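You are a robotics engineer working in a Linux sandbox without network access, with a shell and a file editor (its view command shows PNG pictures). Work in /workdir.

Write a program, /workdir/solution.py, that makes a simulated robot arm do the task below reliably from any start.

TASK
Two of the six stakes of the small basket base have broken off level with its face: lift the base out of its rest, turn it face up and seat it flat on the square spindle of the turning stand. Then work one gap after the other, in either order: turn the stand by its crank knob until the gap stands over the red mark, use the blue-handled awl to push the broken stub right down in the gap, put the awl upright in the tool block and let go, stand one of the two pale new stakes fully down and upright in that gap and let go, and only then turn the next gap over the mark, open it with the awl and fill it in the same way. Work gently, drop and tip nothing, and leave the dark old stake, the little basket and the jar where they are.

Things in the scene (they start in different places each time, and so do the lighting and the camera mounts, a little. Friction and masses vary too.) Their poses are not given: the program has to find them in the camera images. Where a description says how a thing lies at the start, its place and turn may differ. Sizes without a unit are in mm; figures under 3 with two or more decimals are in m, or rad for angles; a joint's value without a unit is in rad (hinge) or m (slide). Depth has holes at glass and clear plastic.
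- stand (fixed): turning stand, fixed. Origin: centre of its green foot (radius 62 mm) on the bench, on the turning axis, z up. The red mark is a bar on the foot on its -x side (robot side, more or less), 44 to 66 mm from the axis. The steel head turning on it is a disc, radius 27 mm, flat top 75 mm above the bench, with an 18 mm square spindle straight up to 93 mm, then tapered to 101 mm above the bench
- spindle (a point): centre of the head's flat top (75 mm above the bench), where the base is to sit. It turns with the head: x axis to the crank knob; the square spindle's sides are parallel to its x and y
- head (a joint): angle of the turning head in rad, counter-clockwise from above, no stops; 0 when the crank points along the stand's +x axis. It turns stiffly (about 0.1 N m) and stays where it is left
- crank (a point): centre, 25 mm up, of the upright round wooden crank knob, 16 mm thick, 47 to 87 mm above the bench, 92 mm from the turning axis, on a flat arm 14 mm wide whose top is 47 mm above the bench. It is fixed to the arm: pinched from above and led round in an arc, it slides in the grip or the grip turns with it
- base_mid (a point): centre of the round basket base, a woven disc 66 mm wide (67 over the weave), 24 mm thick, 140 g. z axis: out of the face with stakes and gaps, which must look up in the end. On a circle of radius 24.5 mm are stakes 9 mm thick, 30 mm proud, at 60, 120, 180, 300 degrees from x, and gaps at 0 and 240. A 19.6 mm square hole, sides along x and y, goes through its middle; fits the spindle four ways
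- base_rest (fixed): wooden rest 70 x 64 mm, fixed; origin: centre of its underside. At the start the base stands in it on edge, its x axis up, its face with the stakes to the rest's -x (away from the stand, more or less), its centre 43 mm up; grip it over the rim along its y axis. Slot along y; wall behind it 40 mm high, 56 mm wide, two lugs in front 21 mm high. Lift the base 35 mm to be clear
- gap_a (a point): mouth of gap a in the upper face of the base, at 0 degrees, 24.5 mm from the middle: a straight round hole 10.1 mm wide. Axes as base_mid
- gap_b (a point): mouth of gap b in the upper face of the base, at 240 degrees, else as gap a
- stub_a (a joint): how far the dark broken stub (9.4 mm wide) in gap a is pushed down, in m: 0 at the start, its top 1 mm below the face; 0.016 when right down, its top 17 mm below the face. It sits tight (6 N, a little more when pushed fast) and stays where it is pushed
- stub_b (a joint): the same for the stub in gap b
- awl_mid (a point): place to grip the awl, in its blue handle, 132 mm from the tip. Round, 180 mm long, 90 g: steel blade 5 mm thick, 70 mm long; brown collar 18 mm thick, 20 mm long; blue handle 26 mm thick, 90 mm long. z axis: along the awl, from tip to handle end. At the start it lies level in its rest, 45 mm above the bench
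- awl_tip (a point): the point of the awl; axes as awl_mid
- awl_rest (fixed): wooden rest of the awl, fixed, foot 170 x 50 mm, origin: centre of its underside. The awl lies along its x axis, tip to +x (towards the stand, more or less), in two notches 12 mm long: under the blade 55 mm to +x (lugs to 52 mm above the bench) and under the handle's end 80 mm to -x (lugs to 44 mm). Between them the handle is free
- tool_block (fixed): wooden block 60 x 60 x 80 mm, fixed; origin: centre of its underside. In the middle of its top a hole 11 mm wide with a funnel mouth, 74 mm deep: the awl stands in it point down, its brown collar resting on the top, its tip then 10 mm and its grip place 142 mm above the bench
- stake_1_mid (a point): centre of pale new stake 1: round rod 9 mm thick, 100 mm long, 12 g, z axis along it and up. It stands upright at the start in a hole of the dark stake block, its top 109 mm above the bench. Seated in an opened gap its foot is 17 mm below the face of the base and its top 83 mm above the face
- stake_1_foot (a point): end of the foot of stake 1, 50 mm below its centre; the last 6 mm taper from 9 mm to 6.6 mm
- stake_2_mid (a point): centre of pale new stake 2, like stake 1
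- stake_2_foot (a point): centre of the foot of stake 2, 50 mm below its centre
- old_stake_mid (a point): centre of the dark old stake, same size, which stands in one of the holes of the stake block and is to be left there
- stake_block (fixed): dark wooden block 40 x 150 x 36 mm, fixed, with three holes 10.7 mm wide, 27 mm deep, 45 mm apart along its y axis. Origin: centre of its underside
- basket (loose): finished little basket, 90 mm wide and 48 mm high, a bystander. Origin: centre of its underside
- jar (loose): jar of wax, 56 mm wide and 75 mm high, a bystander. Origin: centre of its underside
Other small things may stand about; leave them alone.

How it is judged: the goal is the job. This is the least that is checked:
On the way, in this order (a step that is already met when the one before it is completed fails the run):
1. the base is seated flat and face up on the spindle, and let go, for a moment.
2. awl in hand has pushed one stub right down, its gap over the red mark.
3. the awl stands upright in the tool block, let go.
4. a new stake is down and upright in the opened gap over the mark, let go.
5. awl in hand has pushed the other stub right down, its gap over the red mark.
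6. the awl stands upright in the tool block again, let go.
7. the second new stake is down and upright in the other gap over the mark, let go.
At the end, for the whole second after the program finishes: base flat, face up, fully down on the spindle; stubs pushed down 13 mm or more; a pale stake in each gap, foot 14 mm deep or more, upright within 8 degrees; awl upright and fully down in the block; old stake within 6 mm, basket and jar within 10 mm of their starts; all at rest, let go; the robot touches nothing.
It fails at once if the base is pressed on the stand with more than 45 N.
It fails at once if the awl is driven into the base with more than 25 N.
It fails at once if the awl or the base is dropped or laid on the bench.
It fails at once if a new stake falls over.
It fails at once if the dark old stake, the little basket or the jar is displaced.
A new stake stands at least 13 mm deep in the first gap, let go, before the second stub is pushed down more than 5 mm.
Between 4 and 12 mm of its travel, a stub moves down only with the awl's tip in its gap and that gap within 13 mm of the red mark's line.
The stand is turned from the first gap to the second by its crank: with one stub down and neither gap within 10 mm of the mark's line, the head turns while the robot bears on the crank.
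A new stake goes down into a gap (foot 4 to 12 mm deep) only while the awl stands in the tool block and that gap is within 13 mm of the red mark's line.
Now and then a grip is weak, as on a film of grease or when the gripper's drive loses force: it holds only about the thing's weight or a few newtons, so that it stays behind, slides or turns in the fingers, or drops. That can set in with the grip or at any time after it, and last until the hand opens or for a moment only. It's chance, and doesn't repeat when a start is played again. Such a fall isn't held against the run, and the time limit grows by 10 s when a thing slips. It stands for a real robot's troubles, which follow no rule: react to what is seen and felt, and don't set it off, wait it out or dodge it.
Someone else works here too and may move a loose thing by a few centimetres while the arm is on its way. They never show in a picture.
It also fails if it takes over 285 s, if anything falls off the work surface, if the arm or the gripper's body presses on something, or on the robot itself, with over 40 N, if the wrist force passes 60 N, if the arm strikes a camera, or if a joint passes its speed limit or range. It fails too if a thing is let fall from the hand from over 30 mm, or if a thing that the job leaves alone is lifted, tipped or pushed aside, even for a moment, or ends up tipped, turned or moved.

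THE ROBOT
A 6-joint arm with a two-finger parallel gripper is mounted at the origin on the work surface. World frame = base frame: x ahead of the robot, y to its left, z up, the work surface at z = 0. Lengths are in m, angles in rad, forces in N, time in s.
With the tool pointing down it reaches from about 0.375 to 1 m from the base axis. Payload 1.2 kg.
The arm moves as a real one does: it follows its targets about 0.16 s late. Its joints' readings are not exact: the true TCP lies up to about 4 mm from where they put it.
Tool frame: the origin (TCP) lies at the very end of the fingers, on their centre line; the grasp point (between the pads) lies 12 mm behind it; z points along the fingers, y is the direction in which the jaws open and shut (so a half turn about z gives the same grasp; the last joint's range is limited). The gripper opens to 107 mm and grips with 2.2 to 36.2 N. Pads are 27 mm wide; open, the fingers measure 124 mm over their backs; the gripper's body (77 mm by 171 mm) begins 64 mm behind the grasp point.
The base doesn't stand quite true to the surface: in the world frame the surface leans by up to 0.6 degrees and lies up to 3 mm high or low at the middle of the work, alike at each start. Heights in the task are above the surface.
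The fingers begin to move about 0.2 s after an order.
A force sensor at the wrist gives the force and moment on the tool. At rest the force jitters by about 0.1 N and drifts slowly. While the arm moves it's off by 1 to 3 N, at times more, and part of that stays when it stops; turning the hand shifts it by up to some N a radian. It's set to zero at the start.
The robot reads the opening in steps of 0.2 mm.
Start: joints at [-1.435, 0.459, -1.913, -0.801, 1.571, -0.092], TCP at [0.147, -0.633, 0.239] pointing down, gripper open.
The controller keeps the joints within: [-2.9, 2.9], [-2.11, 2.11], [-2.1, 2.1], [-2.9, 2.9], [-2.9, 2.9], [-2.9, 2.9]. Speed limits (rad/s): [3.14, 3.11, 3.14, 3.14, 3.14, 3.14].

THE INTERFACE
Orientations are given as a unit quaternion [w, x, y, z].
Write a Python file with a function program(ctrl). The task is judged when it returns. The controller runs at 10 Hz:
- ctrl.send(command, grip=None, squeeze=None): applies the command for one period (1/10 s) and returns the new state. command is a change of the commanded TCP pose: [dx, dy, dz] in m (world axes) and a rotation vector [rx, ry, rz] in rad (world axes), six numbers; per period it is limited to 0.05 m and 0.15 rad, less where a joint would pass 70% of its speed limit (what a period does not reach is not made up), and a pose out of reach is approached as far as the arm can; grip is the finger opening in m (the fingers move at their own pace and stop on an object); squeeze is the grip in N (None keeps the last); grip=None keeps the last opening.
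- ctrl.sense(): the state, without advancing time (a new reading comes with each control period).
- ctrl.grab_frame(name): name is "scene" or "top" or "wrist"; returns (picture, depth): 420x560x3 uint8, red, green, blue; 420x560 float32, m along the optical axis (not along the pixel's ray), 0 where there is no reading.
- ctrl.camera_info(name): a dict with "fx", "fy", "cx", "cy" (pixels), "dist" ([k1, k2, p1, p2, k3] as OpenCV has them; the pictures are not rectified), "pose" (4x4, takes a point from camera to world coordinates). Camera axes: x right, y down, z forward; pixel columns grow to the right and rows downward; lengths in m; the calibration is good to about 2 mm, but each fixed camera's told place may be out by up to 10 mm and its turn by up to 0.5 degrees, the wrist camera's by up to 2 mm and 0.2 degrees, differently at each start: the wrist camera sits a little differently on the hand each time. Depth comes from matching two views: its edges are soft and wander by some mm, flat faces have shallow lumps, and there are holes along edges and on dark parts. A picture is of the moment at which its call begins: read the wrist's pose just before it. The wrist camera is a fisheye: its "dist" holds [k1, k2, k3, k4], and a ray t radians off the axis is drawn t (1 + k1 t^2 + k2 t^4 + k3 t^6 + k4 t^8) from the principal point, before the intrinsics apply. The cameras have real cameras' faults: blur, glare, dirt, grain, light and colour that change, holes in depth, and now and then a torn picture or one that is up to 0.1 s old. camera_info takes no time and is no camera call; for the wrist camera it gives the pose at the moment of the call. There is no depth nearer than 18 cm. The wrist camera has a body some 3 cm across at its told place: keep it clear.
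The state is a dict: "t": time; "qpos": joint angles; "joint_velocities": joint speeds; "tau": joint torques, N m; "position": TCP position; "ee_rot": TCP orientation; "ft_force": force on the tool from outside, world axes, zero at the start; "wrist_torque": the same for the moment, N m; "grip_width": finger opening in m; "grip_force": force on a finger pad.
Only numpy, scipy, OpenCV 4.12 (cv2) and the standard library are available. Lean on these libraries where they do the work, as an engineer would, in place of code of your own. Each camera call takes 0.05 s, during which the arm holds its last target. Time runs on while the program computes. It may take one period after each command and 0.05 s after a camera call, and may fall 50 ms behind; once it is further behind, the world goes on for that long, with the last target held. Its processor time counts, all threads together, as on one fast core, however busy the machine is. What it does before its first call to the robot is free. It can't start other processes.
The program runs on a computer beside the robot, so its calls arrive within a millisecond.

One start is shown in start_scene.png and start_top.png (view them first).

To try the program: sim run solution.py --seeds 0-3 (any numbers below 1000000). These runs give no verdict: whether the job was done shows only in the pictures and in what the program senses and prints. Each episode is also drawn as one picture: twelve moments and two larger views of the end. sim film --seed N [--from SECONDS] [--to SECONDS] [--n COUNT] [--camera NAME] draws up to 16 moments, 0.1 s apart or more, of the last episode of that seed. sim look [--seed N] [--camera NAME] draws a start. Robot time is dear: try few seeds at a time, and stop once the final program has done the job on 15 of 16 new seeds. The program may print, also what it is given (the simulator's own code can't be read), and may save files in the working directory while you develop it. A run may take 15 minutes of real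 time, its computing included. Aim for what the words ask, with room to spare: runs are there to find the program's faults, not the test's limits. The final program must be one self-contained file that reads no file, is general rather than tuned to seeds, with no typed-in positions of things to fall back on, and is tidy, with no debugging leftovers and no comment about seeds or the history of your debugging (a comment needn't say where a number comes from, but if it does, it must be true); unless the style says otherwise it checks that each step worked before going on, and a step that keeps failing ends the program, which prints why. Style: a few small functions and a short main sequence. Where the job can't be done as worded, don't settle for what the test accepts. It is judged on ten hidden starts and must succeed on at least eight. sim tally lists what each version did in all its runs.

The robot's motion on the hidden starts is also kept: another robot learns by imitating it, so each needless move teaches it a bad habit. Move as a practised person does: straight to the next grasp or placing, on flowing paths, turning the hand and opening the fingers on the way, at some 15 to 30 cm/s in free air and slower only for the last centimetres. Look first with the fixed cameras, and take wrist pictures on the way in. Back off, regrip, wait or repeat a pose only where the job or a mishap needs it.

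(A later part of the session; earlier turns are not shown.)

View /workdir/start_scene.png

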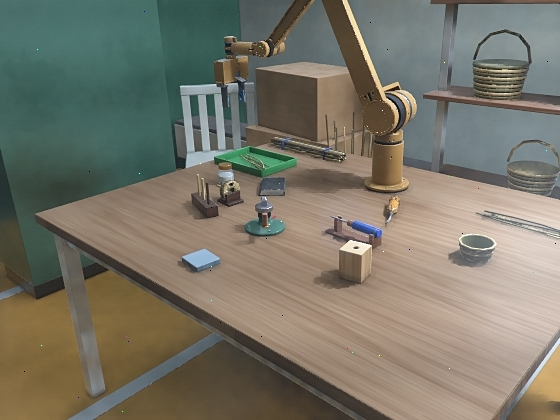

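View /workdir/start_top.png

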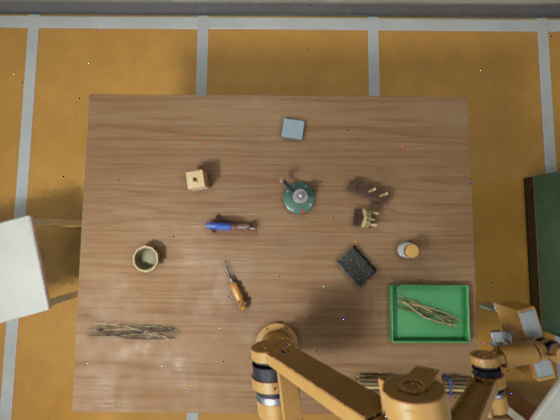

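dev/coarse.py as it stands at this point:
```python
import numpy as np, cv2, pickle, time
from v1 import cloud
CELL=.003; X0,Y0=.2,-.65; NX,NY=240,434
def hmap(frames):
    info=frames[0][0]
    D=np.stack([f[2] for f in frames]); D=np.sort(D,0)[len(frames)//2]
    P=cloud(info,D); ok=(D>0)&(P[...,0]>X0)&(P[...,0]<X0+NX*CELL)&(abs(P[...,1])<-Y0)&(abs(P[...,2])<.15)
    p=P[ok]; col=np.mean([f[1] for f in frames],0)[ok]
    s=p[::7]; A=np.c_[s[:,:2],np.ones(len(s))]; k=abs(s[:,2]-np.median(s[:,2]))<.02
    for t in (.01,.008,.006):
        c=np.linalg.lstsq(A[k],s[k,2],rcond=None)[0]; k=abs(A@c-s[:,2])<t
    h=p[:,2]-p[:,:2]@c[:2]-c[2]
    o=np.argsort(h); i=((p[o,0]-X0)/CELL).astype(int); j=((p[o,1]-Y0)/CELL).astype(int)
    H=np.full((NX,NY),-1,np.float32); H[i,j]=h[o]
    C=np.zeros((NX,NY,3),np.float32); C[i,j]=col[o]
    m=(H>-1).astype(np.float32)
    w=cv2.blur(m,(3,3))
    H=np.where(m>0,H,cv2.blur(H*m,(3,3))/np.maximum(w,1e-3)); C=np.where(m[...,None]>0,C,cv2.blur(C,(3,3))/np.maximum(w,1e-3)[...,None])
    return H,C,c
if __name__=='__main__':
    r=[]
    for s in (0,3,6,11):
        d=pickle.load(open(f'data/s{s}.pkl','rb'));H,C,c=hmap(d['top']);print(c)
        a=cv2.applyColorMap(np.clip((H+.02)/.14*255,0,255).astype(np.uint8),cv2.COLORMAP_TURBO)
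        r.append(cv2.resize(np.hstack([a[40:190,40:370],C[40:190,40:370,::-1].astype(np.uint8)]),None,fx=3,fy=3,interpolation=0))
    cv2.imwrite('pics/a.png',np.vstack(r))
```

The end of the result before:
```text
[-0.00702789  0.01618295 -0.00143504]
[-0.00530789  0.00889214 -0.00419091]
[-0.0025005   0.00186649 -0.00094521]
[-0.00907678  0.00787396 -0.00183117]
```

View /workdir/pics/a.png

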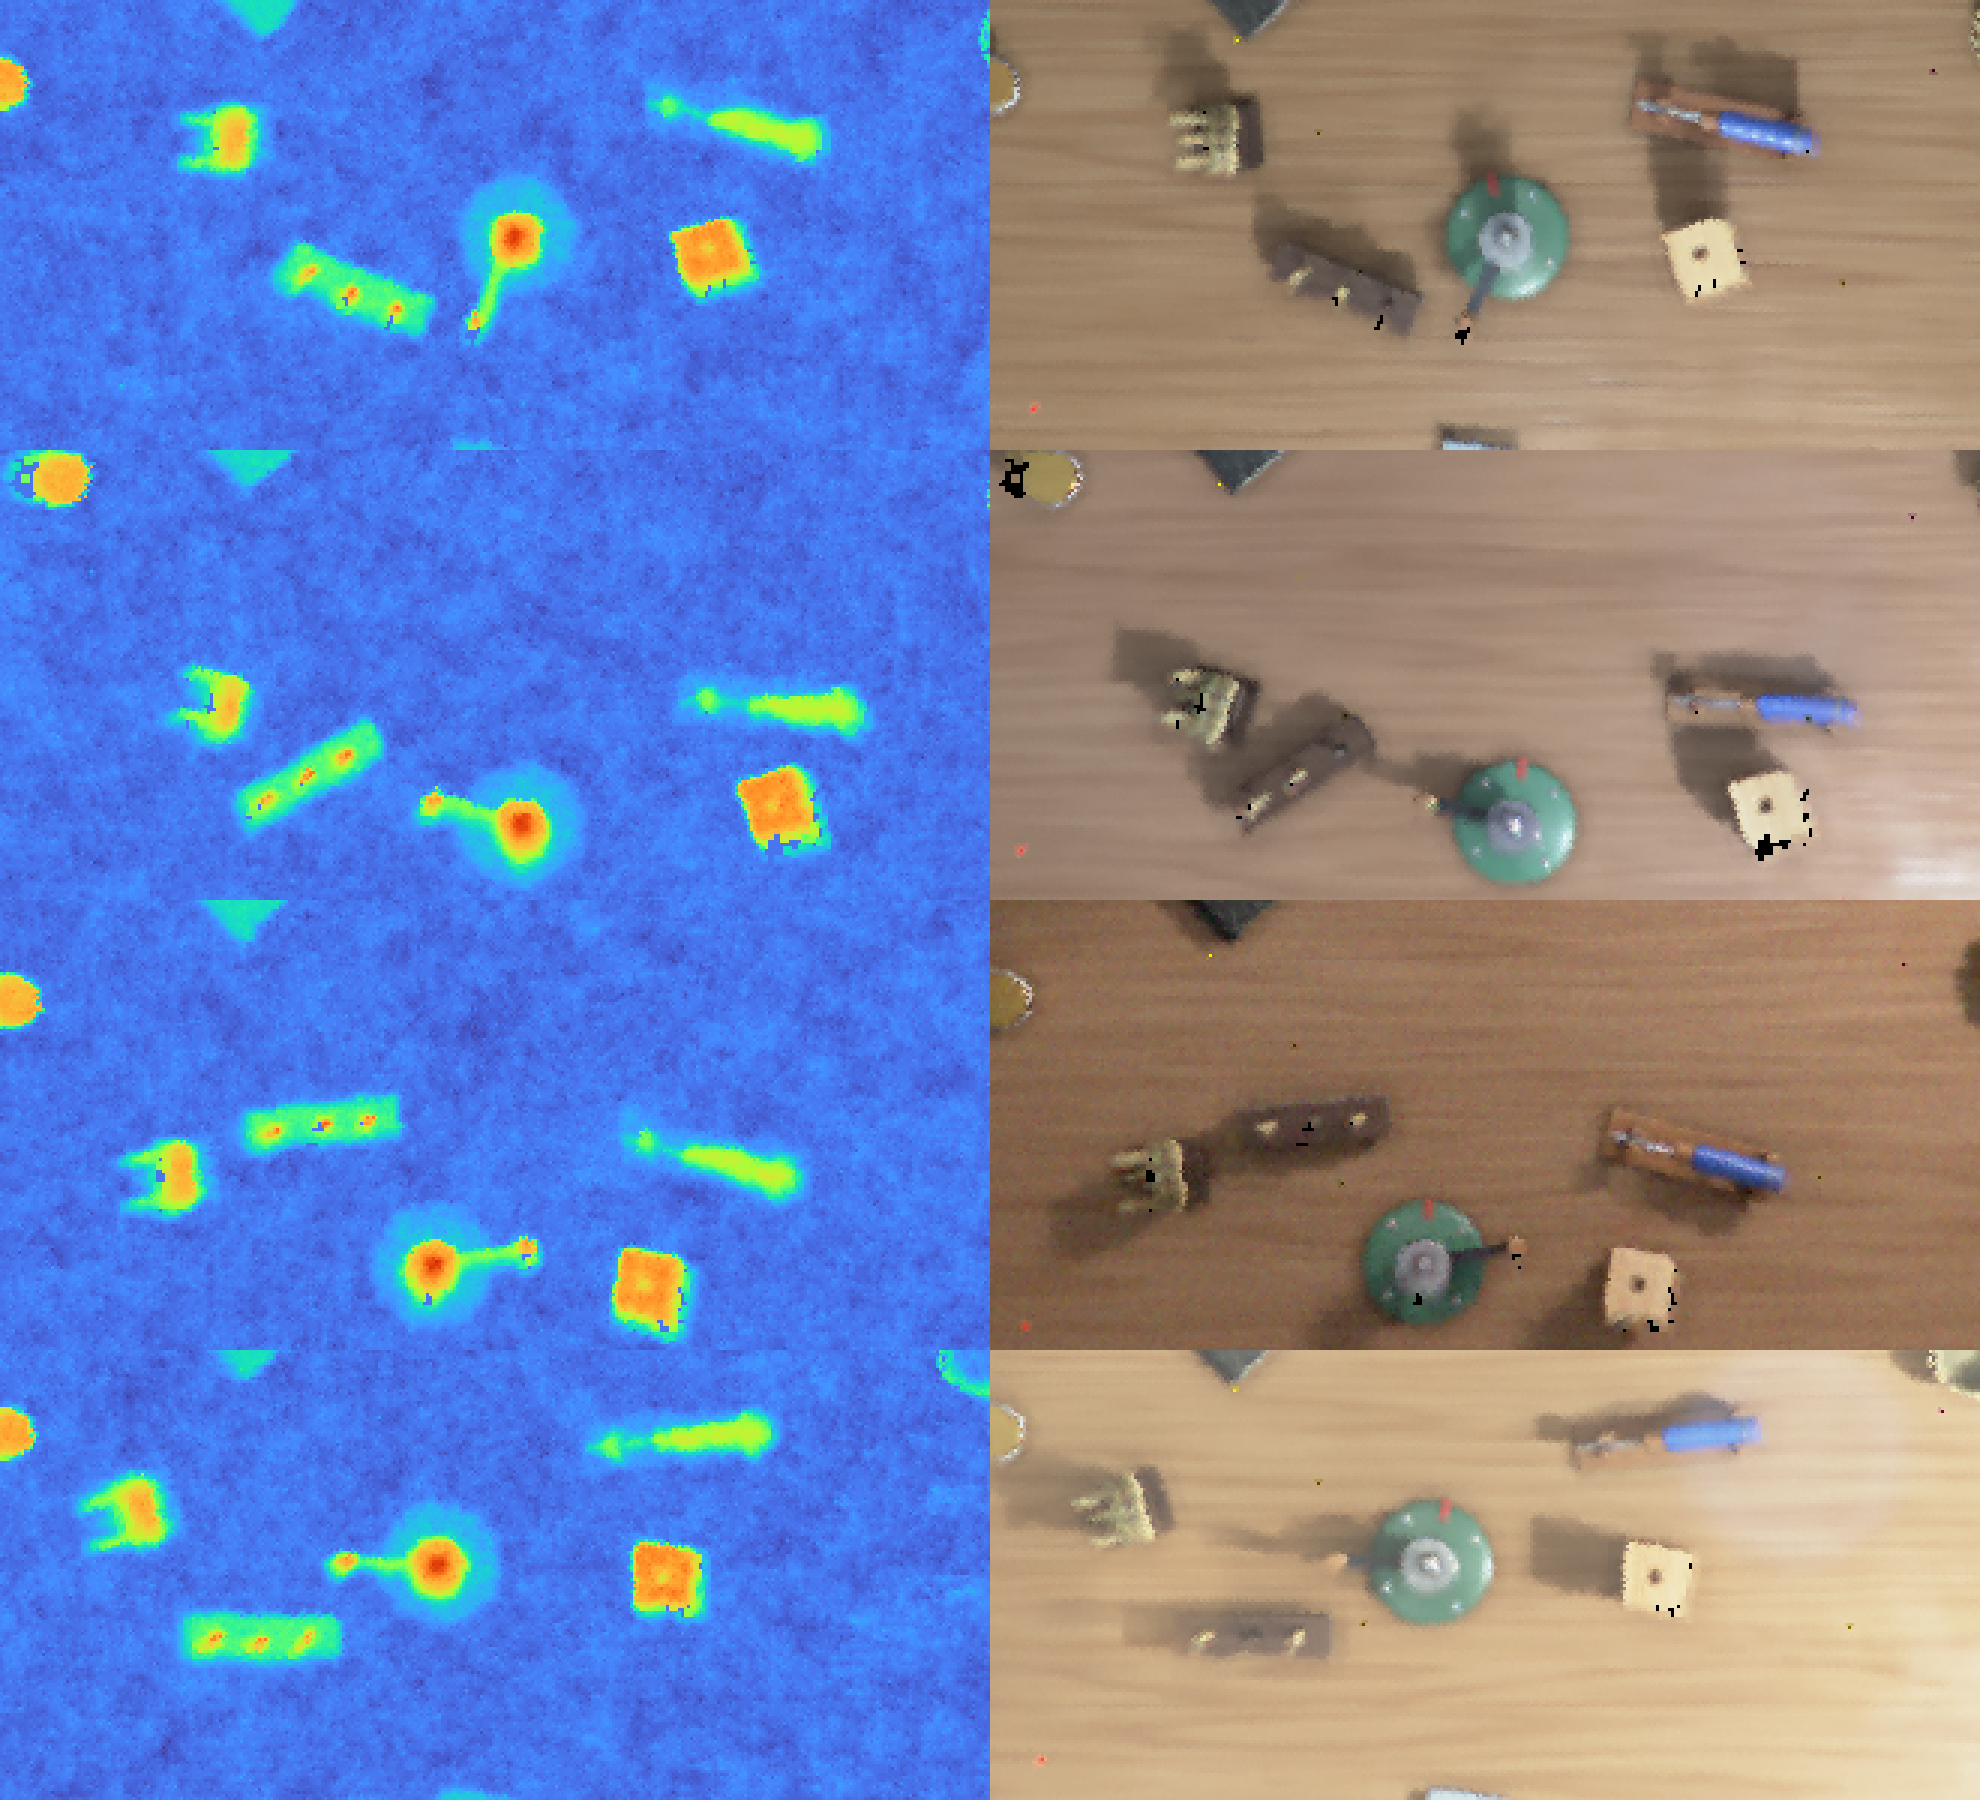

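```bash
cd /workdir; cat > dev/c2.py <<'E'
import numpy as np, cv2, pickle, time, sys
sys.path.insert(0,'/workdir/dev')
from coarse import *
def rect(x,y,x0,x1,hw,h): return ((x>x0)&(x<x1)&(abs(y)<hw))*h
def disc(x,y,x0,y0,r,h): return (np.hypot(x-x0,y-y0)<r)*h
def relief(name,x,y):
    if name=='stand': parts=[disc(x,y,0,0,62,14),disc(x,y,0,0,27,75),rect(x,y,-9,9,9,98),rect(x,y,0,100,7,47),disc(x,y,92,0,8,87)]; m=(np.hypot(x,y)<70)|(rect(x,y,0,110,20,1)>0)
    if name=='block': parts=[rect(x,y,-30,30,30,80)]; m=rect(x,y,-46,46,46,1)>0
    if name=='stakes': parts=[rect(x,y,-20,20,75,36)]+[disc(x,y,0,k,5,100) for k in(-45,0,45)]; m=rect(x,y,-34,34,88,1)>0
    if name=='awl': parts=[rect(x,y,-42,90,25,8),rect(x,y,-48,42,13,55),rect(x,y,42,62,9,52),rect(x,y,62,132,2.5,47),rect(x,y,91,103,12,50),rect(x,y,-44,-32,19,44)]; m=rect(x,y,-60,140,34,1)>0
    if name=='base': parts=[rect(x,y,-35,35,32,8),rect(x,y,-12,12,33,43+np.sqrt(np.maximum(33**2-y*y,0))),rect(x,y,12,22,28,40),rect(x,abs(y)-21,-42,-12,4.5,58),rect(x,y,-42,-12,4.5,22)]; m=rect(x,y,-54,42,46,1)>0
    return np.max(parts,0)*1e-3,m
def templates(name,r,span,step):
    n=int(r/3); g=np.arange(-n,n+1)*3.; X,Y=np.meshgrid(g,g,indexing='ij'); out=[]
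    for a in np.radians(np.arange(0,span,step)):
        h,m=relief(name,X*np.cos(a)+Y*np.sin(a),Y*np.cos(a)-X*np.sin(a))
        out.append((a,cv2.GaussianBlur(h.astype(np.float32),(0,0),1.2),m.astype(np.float32)))
    return out
TP={n:templates(n,r,s,5) for n,r,s in (('stand',112,360),('block',66,90),('stakes',96,180),('awl',145,360),('base',72,360))}
def find(H,name):
    best=(9,)
    for a,t,m in TP[name]:
        e=cv2.matchTemplate(H,t,cv2.TM_SQDIFF,mask=m)/(t*t*m).sum()
        v,_,(j,i),_=cv2.minMaxLoc(e); n=len(t)//2
        best=min(best,(v,X0+(i+n+.5)*CELL,Y0+(j+n+.5)*CELL,a))
    return best
if __name__=='__main__':
  for s in range(12):
    d=pickle.load(open(f'data/s{s}.pkl','rb'));H,C,c=hmap(d['top']);t=time.time()
    print(s,*['%s %.2f (%.3f %.3f %4.0f)'%((n,)+(r:=find(H,n))[:3]+(np.degrees(r[3]),)) for n in TP],round(time.time()-t,2))
E
python3 dev/c2.py
```

```text
0 stand 0.04 (0.558 -0.012  335) block 0.09 (0.574 0.179   20) stakes 0.13 (0.610 -0.177  160) awl 0.08 (0.451 0.240  255) base 0.08 (0.460 -0.298   95) 1.6
1 stand 0.06 (0.574 0.062   50) block 0.12 (0.577 0.062   15) stakes 0.16 (0.616 -0.306    5) awl 0.11 (0.403 0.372  285) base 0.08 (0.489 -0.193   95) 1.67
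2 stand 0.06 (0.601 0.078   10) block 0.11 (0.639 0.248   20) stakes 0.11 (0.613 -0.277   15) awl 0.11 (0.451 0.384  285) base 0.05 (0.472 -0.180  105) 1.64
3 stand 0.08 (0.697 -0.010  255) block 0.13 (0.700 -0.010   15) stakes 0.09 (0.645 -0.220   30) awl 0.10 (0.580 0.278  265) base 0.08 (0.577 -0.303   70) 1.62
4 stand 0.04 (0.546 -0.082    5) block 0.08 (0.577 0.287   70) stakes 0.16 (0.667 -0.240  170) awl 0.08 (0.426 0.213  285) base 0.09 (0.475 -0.363   80) 1.59
5 stand 0.04 (0.502 0.069  275) block 0.14 (0.502 0.066   65) stakes 0.12 (0.583 -0.325  170) awl 0.15 (0.403 0.384  260) base 0.06 (0.423 -0.196  100) 1.61
6 stand 0.09 (0.688 -0.097  100) block 0.13 (0.420 -0.522    0) stakes 0.09 (0.544 -0.208    5) awl 0.09 (0.589 0.216  255) base 0.10 (0.595 -0.352  100) 1.67
7 stand 0.06 (0.667 0.032   55) block 0.11 (0.667 0.179   15) stakes 0.10 (0.675 -0.163   25) awl 0.10 (0.538 0.354  265) base 0.05 (0.571 -0.211   75) 1.64
8 stand 0.06 (0.580 0.075   90) block 0.12 (0.583 0.075   65) stakes 0.13 (0.625 -0.337  165) awl 0.06 (0.451 0.345  260) base 0.06 (0.484 -0.234   75) 1.68
9 stand 0.08 (0.550 -0.021  310) block 0.11 (0.550 -0.018   25) stakes 0.12 (0.589 -0.265  160) awl 0.09 (0.397 0.243  285) base 0.09 (0.469 -0.349  105) 1.59
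10 stand 0.05 (0.540 0.075  350) block 0.12 (0.604 0.216   10) stakes 0.13 (0.643 -0.292  155) awl 0.11 (0.406 0.390  260) base 0.06 (0.400 -0.174   85) 1.63
11 stand 0.07 (0.534 -0.094  270) block 0.10 (0.546 0.134   85) stakes 0.14 (0.607 -0.268    0) awl 0.10 (0.406 0.185  275) base 0.14 (0.481 -0.391  110) 1.71
```

```bash
cd /workdir; cat > dev/p1.py <<'E'
import numpy as np, pickle
from scipy.spatial.transform import Rotation as Rot
D=np.radians
def rot(p): return (Rot.from_euler('ZYX',[p[3],-p[4],np.pi+p[5]]))
class Arm:
    def __init__(s,c):
        s.c=c; s.st=c.sense(); R=Rot.from_quat(s.st['ee_rot'],scalar_first=True).as_matrix()
        s.p=np.r_[s.st['position'],np.arctan2(R[1,0],R[0,0]),0,0]; s.log=[]; s.fr={}
    def step(s,p,**k):
        s.st=s.c.send(np.r_[p[:3]-s.p[:3],(rot(p)*rot(s.p).inv()).as_rotvec()],**k); s.p=np.array(p); s.log.append((s.p,s.st))
    def go(s,*ps,v=.25,w=1.0,**k):
        raw=[s.p]*4
        for p in ps:
            p=np.array(p,float); a=raw[-1]; n=int(np.ceil(max(np.linalg.norm(p[:3]-a[:3])/v,np.linalg.norm(p[3:]-a[3:])/w,.1)*10))
            raw+=list(np.linspace(a,p,n+1)[1:])
        raw+=[raw[-1]]*4
        for i in range(1,len(raw)-4): s.step(np.mean(raw[i:i+5],0),**k)
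    def wait(s,n,**k):
        for i in range(n): s.step(s.p,**k)
    def snap(s,n):
        s.wait(4); s.fr[n]=[(s.c.camera_info('wrist'),)+tuple(s.c.grab_frame('wrist'))+(s.st,) for i in range(2)]
        s.fr[n+'_scene']=s.c.grab_frame('scene')[0]
def P(g,yaw,t,back=0):
    p=np.r_[g,D(yaw),D(t),0]; p[:3]+=rot(p).as_matrix()[:,2]*(.012-back); return p
def program(c):
    a=Arm(c)
    b=[.46,-.298,.043]
    a.go(P(b,-85,-35,.09)); a.snap('base_far')
    a.go(P(b,-85,-35,.055),v=.1); a.snap('base_near')
    a.go(P(b,-85,-35,.2),P([.61,-.177,.14],0,0),grip=.03); a.snap('stakes')
    a.go(P([.558,-.012,.16],0,0)); a.snap('stand_v')
    a.go(P([.5,-.012,.17],0,55),grip=.067); a.snap('stand_t')
    a.go(P([.574,.179,.24],0,0),grip=.009); a.snap('block_v')
    a.go(P([.574,.179,.24],-90,-45),grip=.026); a.snap('block_t')
    a.go(P([.451,.24,.045],-105,45,.06),grip=.05); a.snap('awl')
    a.go(P([.451,.24,.045],-105,45,.2),P([.535,-.012,.24],-40,-45),grip=0); a.snap('stand_awl')
    pickle.dump((a.log,a.fr),open('/workdir/data/e1.pkl','wb'))
E
time sim run dev/p1.py --seeds 0; cat > dev/v2.py <<'E'
import pickle,cv2,numpy as np
log,fr=pickle.load(open('data/e1.pkl','rb'))
k=[n for n in fr if 'scene' not in n]
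ims=[fr[n][0][1][:330,80:480] for n in k]
cv2.imwrite('pics/a.png',cv2.resize(np.vstack([np.hstack(ims[i:i+3]) for i in (0,3,6)])[...,::-1],None,fx=1.7,fy=1.7,interpolation=cv2.INTER_CUBIC))
ims=[fr[n+'_scene'][20:290,120:450] for n in k]
cv2.imwrite('pics/b.png',cv2.resize(np.vstack([np.hstack(ims[i:i+3]) for i in (0,3,6)])[...,::-1],None,fx=1.7,fy=1.7,interpolation=cv2.INTER_CUBIC))
E
python3 dev/v2.py
```

View /workdir/pics/a.png

View /workdir/pics/b.png

```text
seed 0: ran (22.15 s)
  peaks (forces smoothed over 0.04 s; joint_speed as a share of its limit): {'wrist_N': 1.01, 'joint_speed': 0.62}
seed 0 drawn, picture: /workdir/pics/film_13_0.png
1 run

real	0m25.767s
user	0m0.024s
sys	0m0.008s
```

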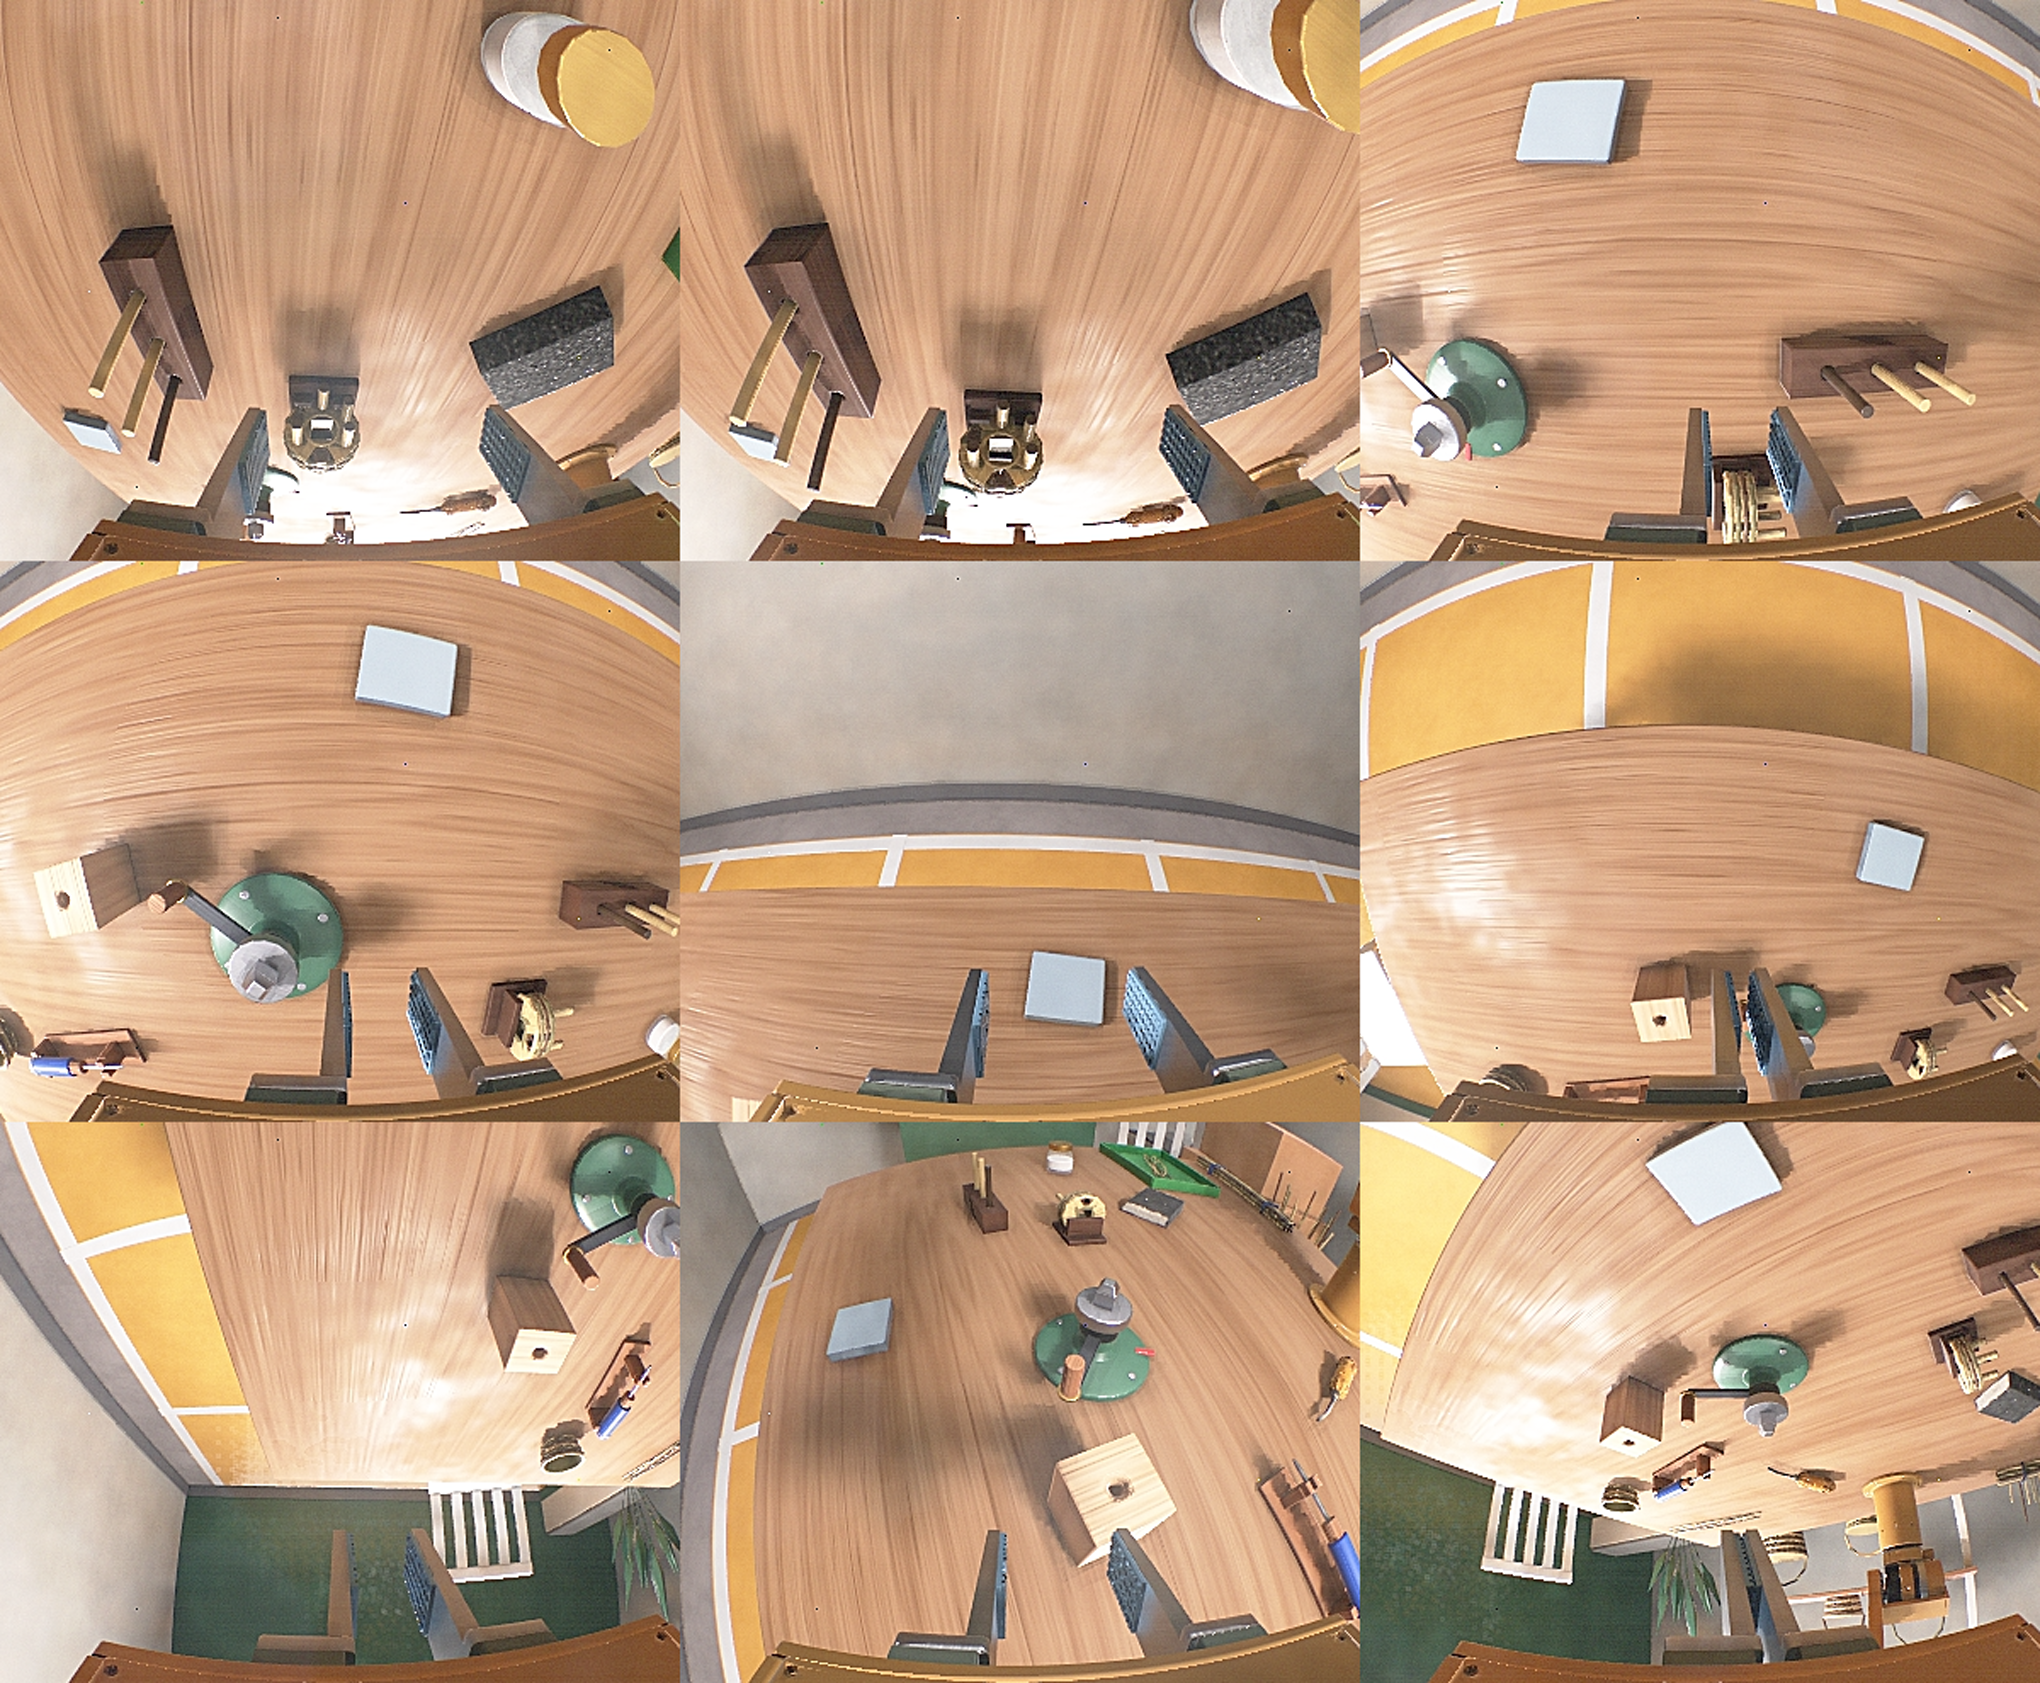

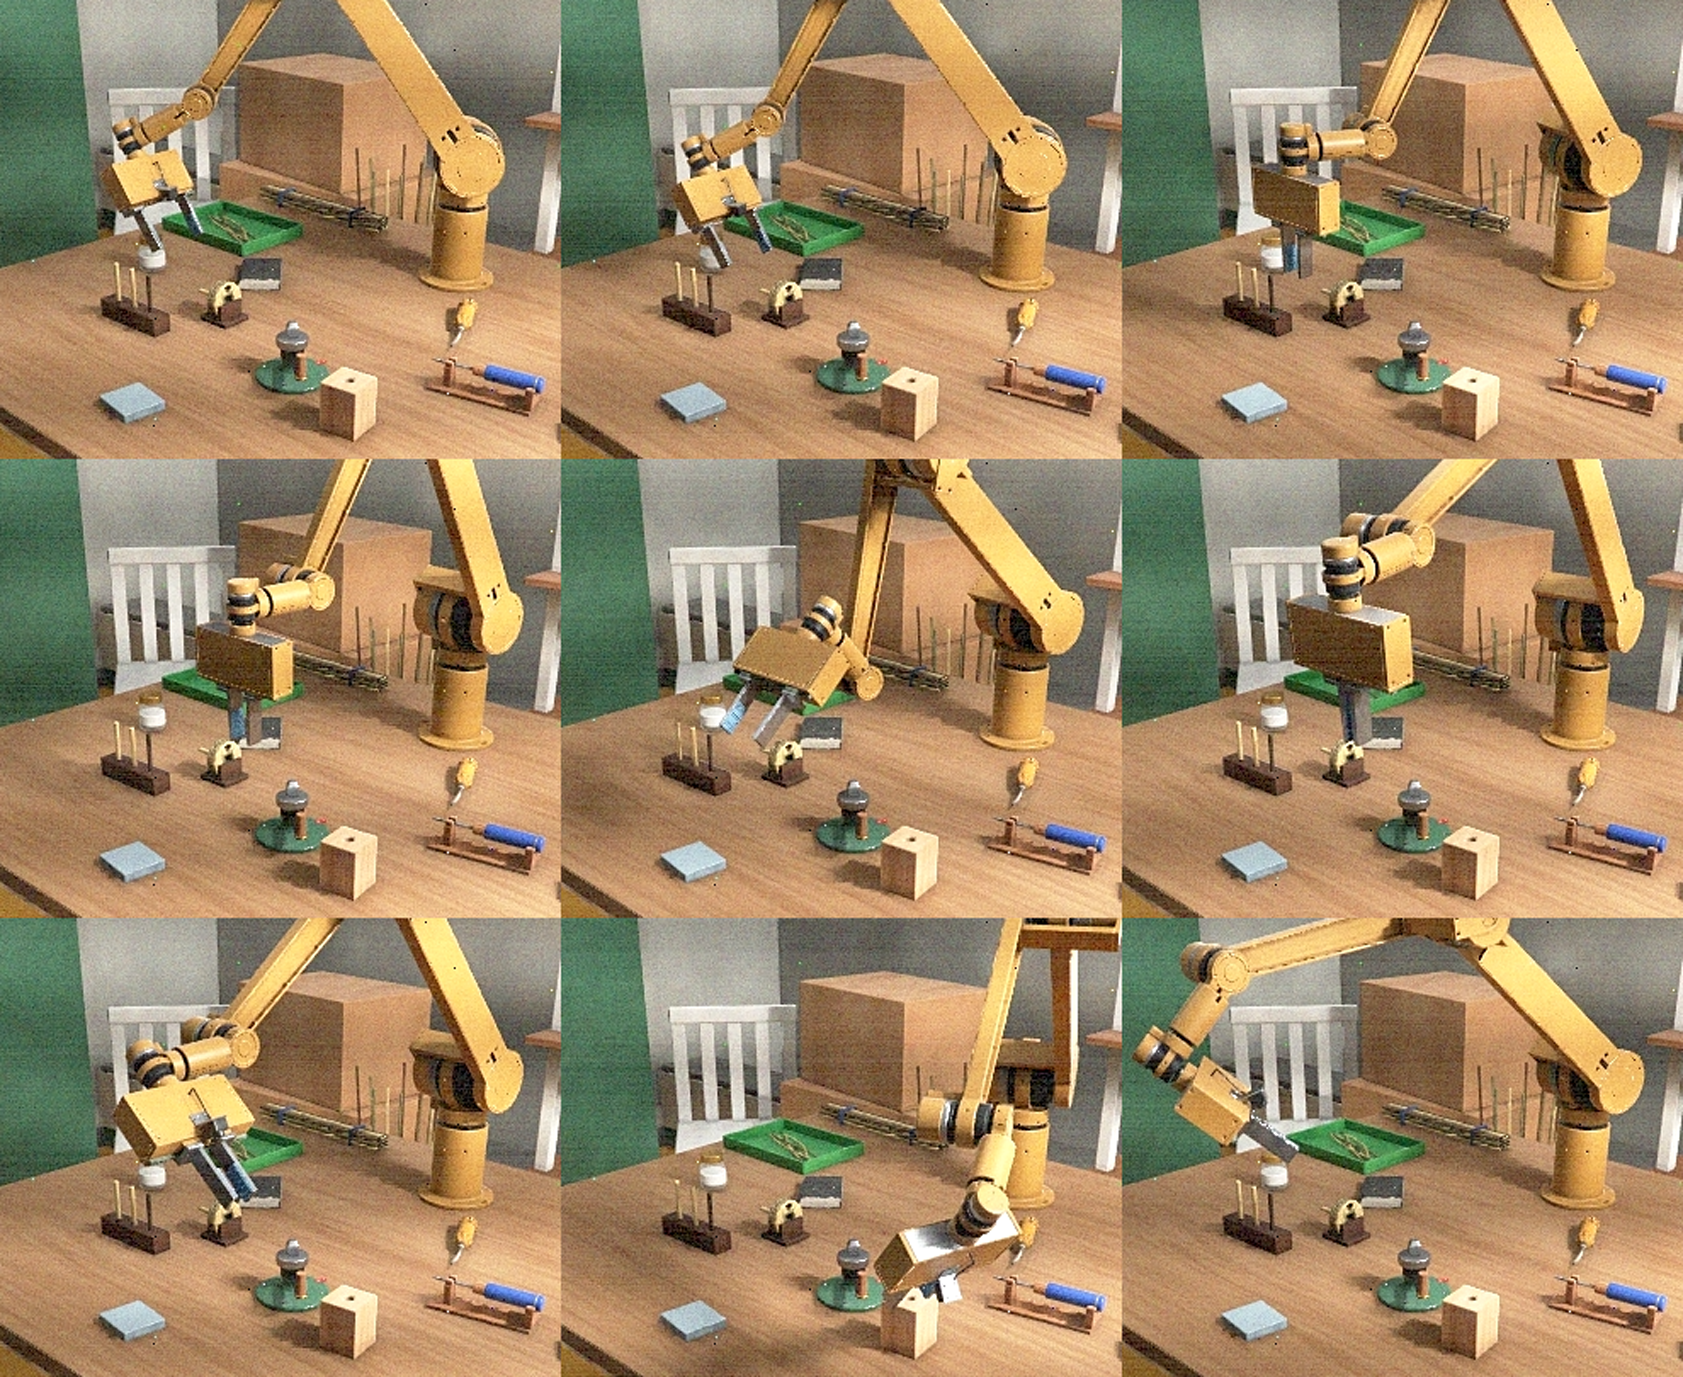

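```bash
cd /workdir; cat > dev/kin.py <<'E'
import pickle,numpy as np,sys
from scipy.spatial.transform import Rotation as Rot
from scipy.optimize import least_squares
from p1 import rot
np.set_printoptions(precision=4,suppress=True,linewidth=170)
log,fr=pickle.load(open('data/e1.pkl','rb'))
Q=np.array([s['qpos'] for p,s in log]);P=np.array([s['position'] for p,s in log]);R=Rot.from_quat([s['ee_rot'] for p,s in log],scalar_first=True)
def Rz(a):return Rot.from_euler('z',a)
def Ry(a):return Rot.from_euler('y',a)
def Rx(a):return Rot.from_euler('x',a)
for s5 in (1,-1):
 for s6 in (1,-1):
  R1=Rz(Q[:,0]);R2=R1*Ry(Q[:,1]);R3=R2*Ry(-Q[:,2]);R4=R3*Ry(Q[:,3]-np.pi/2)
  R5=R4*Rx(s5*(Q[:,4]-np.pi/2));R6=R5*Rz(s6*Q[:,5])*Rx(np.pi)
  e=(R6.inv()*R).magnitude().max();print(s5,s6,e)
  if e<.01:
    A=np.concatenate([r.as_matrix()[:,:,c] for r,c in((R1,[0,1,2]),(R2,[0,2]),(R3,[0,2]),(R4,[0,2]),(R5,[1]),(R6,[0,1,2]))],2)
    x=np.linalg.lstsq(A.reshape(-1,A.shape[2]),P.ravel(),rcond=None)[0];print(x,abs(A@x-P).max())
for i in range(0,len(log),3):
    p,s=log[i];print(round(s['t'],2),p[:3],(s['position']-p[:3])*1e3,(R[i]*rot(p).inv()).as_rotvec(degrees=True).round(2),s['ft_force'].round(1),s['qpos'].round(2),round(s['grip_width'],4))
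E
python3 dev/kin.py
```

```text
1 1 3.1301125870904647
1 -1 8.002999688042776e-16
[-0.      0.06    0.2636  0.      0.5184 -0.      0.3792  0.1538 -0.      0.     -0.     -0.      0.2178] 1.3877787807814457e-15
-1 1 3.1330398014822047
-1 -1 1.7828725517170383
0.1 [ 0.1573 -0.6234  0.234 ] [-10.009   -9.4078   4.3316] [-1.07 -0.25  0.19] [-0.8 -0.6  0.4] [-1.43  0.46 -1.91 -0.8   1.57 -0.09] 0.1067
0.4 [ 0.1996 -0.5847  0.2165] [-23.4936 -22.0274  10.0243] [-2.56 -0.56  0.56] [-1.5 -0.1  1. ] [-1.38  0.46 -1.93 -0.76  1.57 -0.03] 0.1067
0.7 [ 0.2525 -0.5362  0.1946] [-25.5457 -24.5776  12.3949] [-2.99 -0.63  0.72] [-1.2 -0.2  0.4] [-1.29  0.46 -1.95 -0.69  1.58  0.09] 0.1067
1.0 [ 0.3053 -0.4878  0.1726] [-25.5854 -24.6049  12.3404] [-3.01 -0.58  0.74] [ 0.2  0.2 -0.6] [-1.19  0.48 -1.96 -0.62  1.62  0.2 ] 0.1067
1.3 [ 0.3582 -0.4394  0.1507] [-25.9476 -23.9685  11.9409] [-2.96 -0.49  0.75] [-1.4 -0.3  0.1] [-1.1   0.51 -1.96 -0.56  1.68  0.31] 0.1067
1.6 [ 0.411  -0.391   0.1288] [-26.0728 -23.9686  11.9642] [-2.97 -0.42  0.75] [0.  1.  0.8] [-1.    0.56 -1.94 -0.51  1.76  0.4 ] 0.1067
1.9 [ 0.4533 -0.3523  0.1113] [-18.1479 -16.5137   8.2542] [-2.07 -0.24  0.58] [ 0.9 -0.   0.4] [-0.92  0.62 -1.91 -0.47  1.85  0.48] 0.1067
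2.2 [ 0.4639 -0.3426  0.1069] [-2.8711 -2.542   1.079 ] [-0.31 -0.01  0.12] [-0.3 -0.2  0.5] [-0.87  0.65 -1.89 -0.45  1.9   0.52] 0.1067
2.5 [ 0.4639 -0.3426  0.1069] [-0.2076 -0.5941  0.5673] [-0.04 -0.03 -0.04] [-0.2 -0.2  0.7] [-0.87  0.65 -1.89 -0.45  1.91  0.53] 0.1067
2.95 [ 0.463  -0.3326  0.0926] [ 0.6238 -5.6527  7.8806] [-0.02 -0.02 -0.01] [ 0.4 -0.1  1. ] [-0.86  0.66 -1.9  -0.47  1.91  0.53] 0.1067
3.25 [ 0.4622 -0.3236  0.0797] [ 0.2532 -3.5718  5.0257] [0.05 0.04 0.01] [ 0.3 -0.3  0.9] [-0.85  0.68 -1.93 -0.53  1.92  0.54] 0.1067
3.55 [ 0.4621 -0.3226  0.0782] [ 0.0569 -0.3269  0.3621] [0.01 0.01 0.  ] [ 0.2 -0.2  0.6] [-0.85  0.69 -1.94 -0.55  1.92  0.54] 0.1067
4.0 [ 0.4629 -0.3309  0.0901] [ -0.8362   8.1462 -11.4433] [ 0.07  0.06 -0.01] [-0.5  0.6 -0.1] [-0.85  0.69 -1.94 -0.55  1.92  0.54] 0.1067
4.3 [ 0.4658 -0.364   0.1376] [ -1.3462  19.2801 -27.728 ] [0.11 0.08 0.04] [ 0.4 -0.2  0.8] [-0.87  0.65 -1.88 -0.44  1.91  0.52] 0.0737
4.6 [ 0.4736 -0.3891  0.1827] [ -4.461    7.7562 -19.1018] [ 0.84  0.05 -2.26] [0.6 0.  0.8] [-0.89  0.61 -1.76 -0.27  1.89  0.49] 0.0305
4.9 [ 0.4942 -0.3651  0.1848] [-11.5676 -16.4153   2.0488] [ 2.62  0.74 -6.71] [ 0.2 -1.2  1.2] [-0.85  0.58 -1.71 -0.22  1.82  0.42] 0.03
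5.2 [ 0.519  -0.3248  0.1726] [-11.8662 -19.8183   5.7683] [ 2.71  1.54 -7.45] [-0.1 -1.5 -0.6] [-0.75  0.57 -1.76 -0.33  1.72  0.31] 0.03
5.5 [ 0.5438 -0.2845  0.1605] [-11.776  -19.7608   5.8707] [ 2.24  2.19 -7.45] [-1.7 -0.9  0.5] [-0.64  0.57 -1.83 -0.49  1.64  0.18] 0.03
5.8 [ 0.5686 -0.2442  0.1483] [-11.5567 -19.8397   7.1137] [ 1.56  2.58 -7.44] [-0.1 -0.5  0.7] [-0.54  0.57 -1.91 -0.67  1.58  0.02] 0.03
6.1 [ 0.5935 -0.2039  0.1361] [-11.5662 -19.7582   7.1129] [ 0.84  2.91 -7.44] [-0.6  0.4  0.9] [-0.46  0.59 -1.97 -0.87  1.55 -0.15] 0.03
6.4 [ 0.6083 -0.1797  0.1288] [-5.8557 -9.4125  3.67  ] [ 0.12  1.59 -3.77] [-1.6 -0.4 -0.7] [-0.4   0.61 -2.02 -1.03  1.56 -0.31] 0.03
6.7 [ 0.61  -0.177  0.128] [-0.2396 -0.375   0.5064] [-0.01  0.12 -0.22] [-0.9 -0.5  0.2] [-0.38  0.63 -2.04 -1.09  1.57 -0.37] 0.03
7.15 [ 0.6055 -0.1629  0.1297] [  4.1691 -13.5587  -1.7035] [-0.    0.   -0.03] [-0.9 -1.1  0.5] [-0.38  0.63 -2.04 -1.1   1.57 -0.38] 0.03
7.45 [ 0.5877 -0.1063  0.1366] [ 11.1006 -31.744   -3.9015] [ 0.04  0.13 -0.03] [-2.2  0.3 -0.2] [-0.32  0.6  -2.09 -1.12  1.57 -0.32] 0.03
7.75 [ 0.5669 -0.0403  0.1446] [ 32.9551 -33.673    1.9172] [0.17 0.76 0.08] [-2.3 -0.2  0.5] [-0.22  0.56 -2.1  -1.08  1.57 -0.22] 0.03
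8.05 [ 0.558 -0.012  0.148] [ 40.7588 -14.775    7.7547] [0.2  1.38 0.1 ] [-1.4  0.3 -0.6] [-0.14  0.54 -2.1  -1.04  1.57 -0.15] 0.03
8.35 [ 0.558 -0.012  0.148] [39.8673 -5.471   9.0641] [ 0.2   1.58 -0.03] [-1.5 -0.9  0.5] [-0.13  0.53 -2.1  -1.04  1.57 -0.13] 0.03
8.8 [ 0.5522 -0.012   0.1498] [53.5141 -5.1049 11.6909] [ 0.21  6.18 -0.01] [-0.9 -0.4 -0.4] [-0.13  0.53 -2.1  -1.07  1.58 -0.13] 0.03
9.1 [ 0.5387 -0.012   0.154 ] [106.0976  -6.0129  22.2119] [ 0.26 11.54  0.11] [-2.1 -0.9 -0.1] [-0.13  0.57 -2.1  -1.28  1.6  -0.13] 0.0664
9.4 [ 0.5243 -0.012   0.1586] [168.0615  -8.0481  32.0494] [ 0.25 13.56  0.22] [-2.2 -0.8  1. ] [-0.14  0.65 -2.1  -1.62  1.63 -0.12] 0.0671
9.7 [ 0.5127 -0.012   0.1622] [210.0581  -9.4008  33.9909] [ 0.2  11.97  0.27] [-0.8 -0.4 -0.8] [-0.14  0.78 -2.1  -2.    1.67 -0.11] 0.0671
10.0 [ 0.5098 -0.012   0.1631] [219.0494  -9.7248  33.5093] [0.18 7.3  0.3 ] [-1.  -0.4 -1.1] [-0.15  0.86 -2.1  -2.21  1.68 -0.1 ] 0.0671
10.3 [ 0.5098 -0.012   0.1631] [219.4279 -10.1471  35.7421] [0.15 6.19 0.27] [-0.8 -0.8 -0.6] [-0.15  0.86 -2.1  -2.24  1.69 -0.1 ] 0.0671
10.75 [0.5227 0.0262 0.1761] [212.8192 -32.3469  24.0557] [0.31 0.71 0.08] [-1.5 -2.2  0.2] [-0.11  0.81 -2.08 -2.07  1.65 -0.08] 0.054
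11.05 [0.5419 0.0835 0.1956] [211.733  -40.118   23.1586] [ 0.44 -1.97  0.08] [ 0.7 -0.3 -0.3] [-0.03  0.69 -1.95 -1.58  1.59 -0.02] 0.0096
11.35 [0.5612 0.1408 0.215 ] [212.0215 -39.8796  24.186 ] [ 0.47 -2.19  0.05] [-1.9 -1.2  0.2] [ 0.05  0.63 -1.71 -1.    1.57  0.05] 0.0089
11.65 [0.5727 0.1752 0.2267] [216.324  -25.3956  30.5444] [0.38 1.76 0.03] [-0.5 -0.5  1.3] [ 0.11  0.67 -1.43 -0.52  1.58  0.11] 0.0089
11.95 [0.574 0.179 0.228] [219.6462 -11.8301  34.0086] [ 0.31  5.89 -0.01] [-0.6 -0.8 -0.3] [ 0.13  0.7  -1.31 -0.35  1.59  0.13] 0.0089
12.4 [0.574  0.1793 0.2281] [219.1498 -10.7655  35.0216] [0.45 4.85 2.67] [-1.9 -0.5 -0.2] [ 0.13  0.71 -1.31 -0.33  1.59  0.13] 0.0089
12.7 [0.574  0.1804 0.2286] [219.1355  -9.8395  34.8375] [0.98 2.71 6.73] [-1.4 -1.2  0.2] [ 0.12  0.73 -1.24 -0.23  1.63  0.26] 0.0254
13.0 [0.574  0.1818 0.2292] [219.3135  -9.9371  34.3116] [1.5  1.96 7.55] [-0.8 -1.   0.4] [ 0.1   0.76 -1.15 -0.08  1.72  0.47] 0.0261
13.3 [0.574  0.1832 0.2298] [219.2396 -10.0474  33.9872] [1.92 1.51 7.51] [-0.  -0.3 -0.2] [ 0.06  0.78 -1.11  0.01  1.86  0.67] 0.0261
13.6 [0.574  0.1847 0.2303] [219.4772 -10.1291  32.7697] [2.21 1.09 7.44] [-0.6  0.2 -0.2] [ 0.02  0.78 -1.14  0.    2.02  0.86] 0.0261
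13.9 [0.574  0.1861 0.2309] [219.9414 -10.1865  32.8785] [2.35 0.48 7.34] [-0.7 -0.7  1. ] [-0.02  0.76 -1.25 -0.13  2.2   1.06] 0.0261
14.2 [0.574  0.1872 0.2314] [220.1947 -10.3687  33.1251] [3.44 0.08 5.06] [ 0.1 -0.   0.8] [-0.05  0.73 -1.42 -0.38  2.37  1.3 ] 0.0261
14.5 [0.574  0.1875 0.2315] [219.4952 -10.0332  33.1951] [ 5.73 -0.06  0.71] [0.3 0.1 1. ] [-0.06  0.72 -1.52 -0.58  2.45  1.45] 0.0261
14.8 [0.574  0.1875 0.2315] [219.5584 -10.0853  34.6521] [ 6.21 -0.2  -0.16] [ 0.2 -0.4  0.8] [-0.07  0.72 -1.53 -0.61  2.46  1.47] 0.0261
15.25 [0.5597 0.1981 0.2124] [227.1904 -17.4168  44.217 ] [12.1  -0.45  0.75] [0.6 0.  0.8] [-0.05  0.71 -1.56 -0.68  2.37  1.53] 0.0389
15.55 [0.5383 0.2141 0.1838] [230.0612 -19.0535  48.5072] [14.56 -1.09  1.28] [ 0.1 -1.4  0.2] [ 0.03  0.69 -1.62 -0.79  2.12  1.67] 0.0499
15.85 [0.5169 0.2301 0.1552] [230.3952 -18.7867  49.6447] [14.63 -1.92  1.32] [0.9 0.1 0.3] [ 0.13  0.68 -1.65 -0.82  1.82  1.82] 0.0499
16.15 [0.4955 0.2461 0.1266] [230.0297 -18.9027  50.0579] [14.58 -2.64  1.3 ] [ 1.3 -0.1 -0.6] [ 0.23  0.7  -1.64 -0.76  1.54  1.96] 0.0499
16.45 [0.4741 0.2621 0.098 ] [230.0311 -18.9089  50.0524] [14.47 -3.32  1.29] [-1.  -1.1 -0. ] [ 0.33  0.75 -1.58 -0.59  1.29  2.14] 0.0499
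16.75 [0.4612 0.2717 0.0808] [224.5676 -14.2922  42.1363] [10.33 -2.78  0.79] [ 0.1  0.1 -0.4] [ 0.41  0.82 -1.49 -0.36  1.12  2.31] 0.0499
17.05 [0.4598 0.2728 0.0789] [219.631  -10.7238  35.247 ] [ 6.3  -1.89  0.24] [ 0.6 -0.6 -0.4] [ 0.43  0.85 -1.44 -0.26  1.07  2.38] 0.0499
17.5 [0.4623 0.2823 0.0888] [216.89   -19.7691  25.6724] [ 5.92 -1.77  0.18] [ 0.1 -0.9 -1.2] [ 0.43  0.85 -1.44 -0.25  1.06  2.39] 0.0499
17.8 [0.4726 0.3206 0.1284] [213.7985 -32.0495  11.3893] [ 5.89 -1.72  0.2 ] [ 0.8 -1.  -0.1] [ 0.46  0.85 -1.35 -0.15  1.08  2.41] 0.0169
18.1 [0.4841 0.3476 0.1696] [214.6593 -17.5039  15.5373] [ 4.08 -1.26 -1.15] [-0.3 -0.1 -0.6] [ 0.49  0.85 -1.2  -0.    1.1   2.43] 0.0005
18.4 [0.4919 0.3122 0.186 ] [215.8196  14.6426  27.0321] [ 0.27 -0.05 -4.06] [ 0.5  1.2 -0. ] [ 0.47  0.79 -1.28 -0.15  1.14  2.28] 0.0005
18.7 [0.4983 0.2559 0.194 ] [216.1521  19.1139  30.7423] [-0.45  0.11 -4.85] [ 0.9 -0.3 -0.5] [ 0.37  0.68 -1.49 -0.48  1.27  1.97] 0.0005
19.0 [0.5048 0.1997 0.202 ] [215.968   18.7284  30.714 ] [-0.56  0.06 -4.86] [-0.6 -1.3 -0.4] [ 0.24  0.62 -1.61 -0.65  1.48  1.65] 0.0005
19.3 [0.5113 0.1434 0.2101] [215.6645  18.5165  30.3069] [-0.64 -0.06 -4.79] [-1.7  0.1  0.4] [ 0.1   0.6  -1.62 -0.61  1.71  1.33] 0.0005
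19.6 [0.5177 0.0872 0.2181] [216.095   18.3753  31.9921] [-0.68 -0.35 -4.76] [ 0.4  0.6 -0.6] [-0.03  0.62 -1.52 -0.36  1.89  1.  ] 0.0005
19.9 [0.5242 0.0309 0.2262] [216.8217  18.1478  32.272 ] [-0.68 -0.54 -4.83] [-2.6 -0.8  0.7] [-0.13  0.7  -1.28  0.05  1.98  0.66] 0.0005
20.2 [ 0.5281 -0.0028  0.231 ] [218.9266   3.8341  32.7007] [ 1.76  1.88 -2.69] [-0.5 -1.   1.3] [-0.19  0.84 -0.99  0.48  1.97  0.41] 0.0005
20.5 [ 0.5285 -0.0065  0.2315] [219.6312  -9.2638  33.6494] [ 3.99  4.48 -0.39] [-0.4 -0.3  0.5] [-0.21  0.9  -0.85  0.64  1.95  0.33] 0.0005
```

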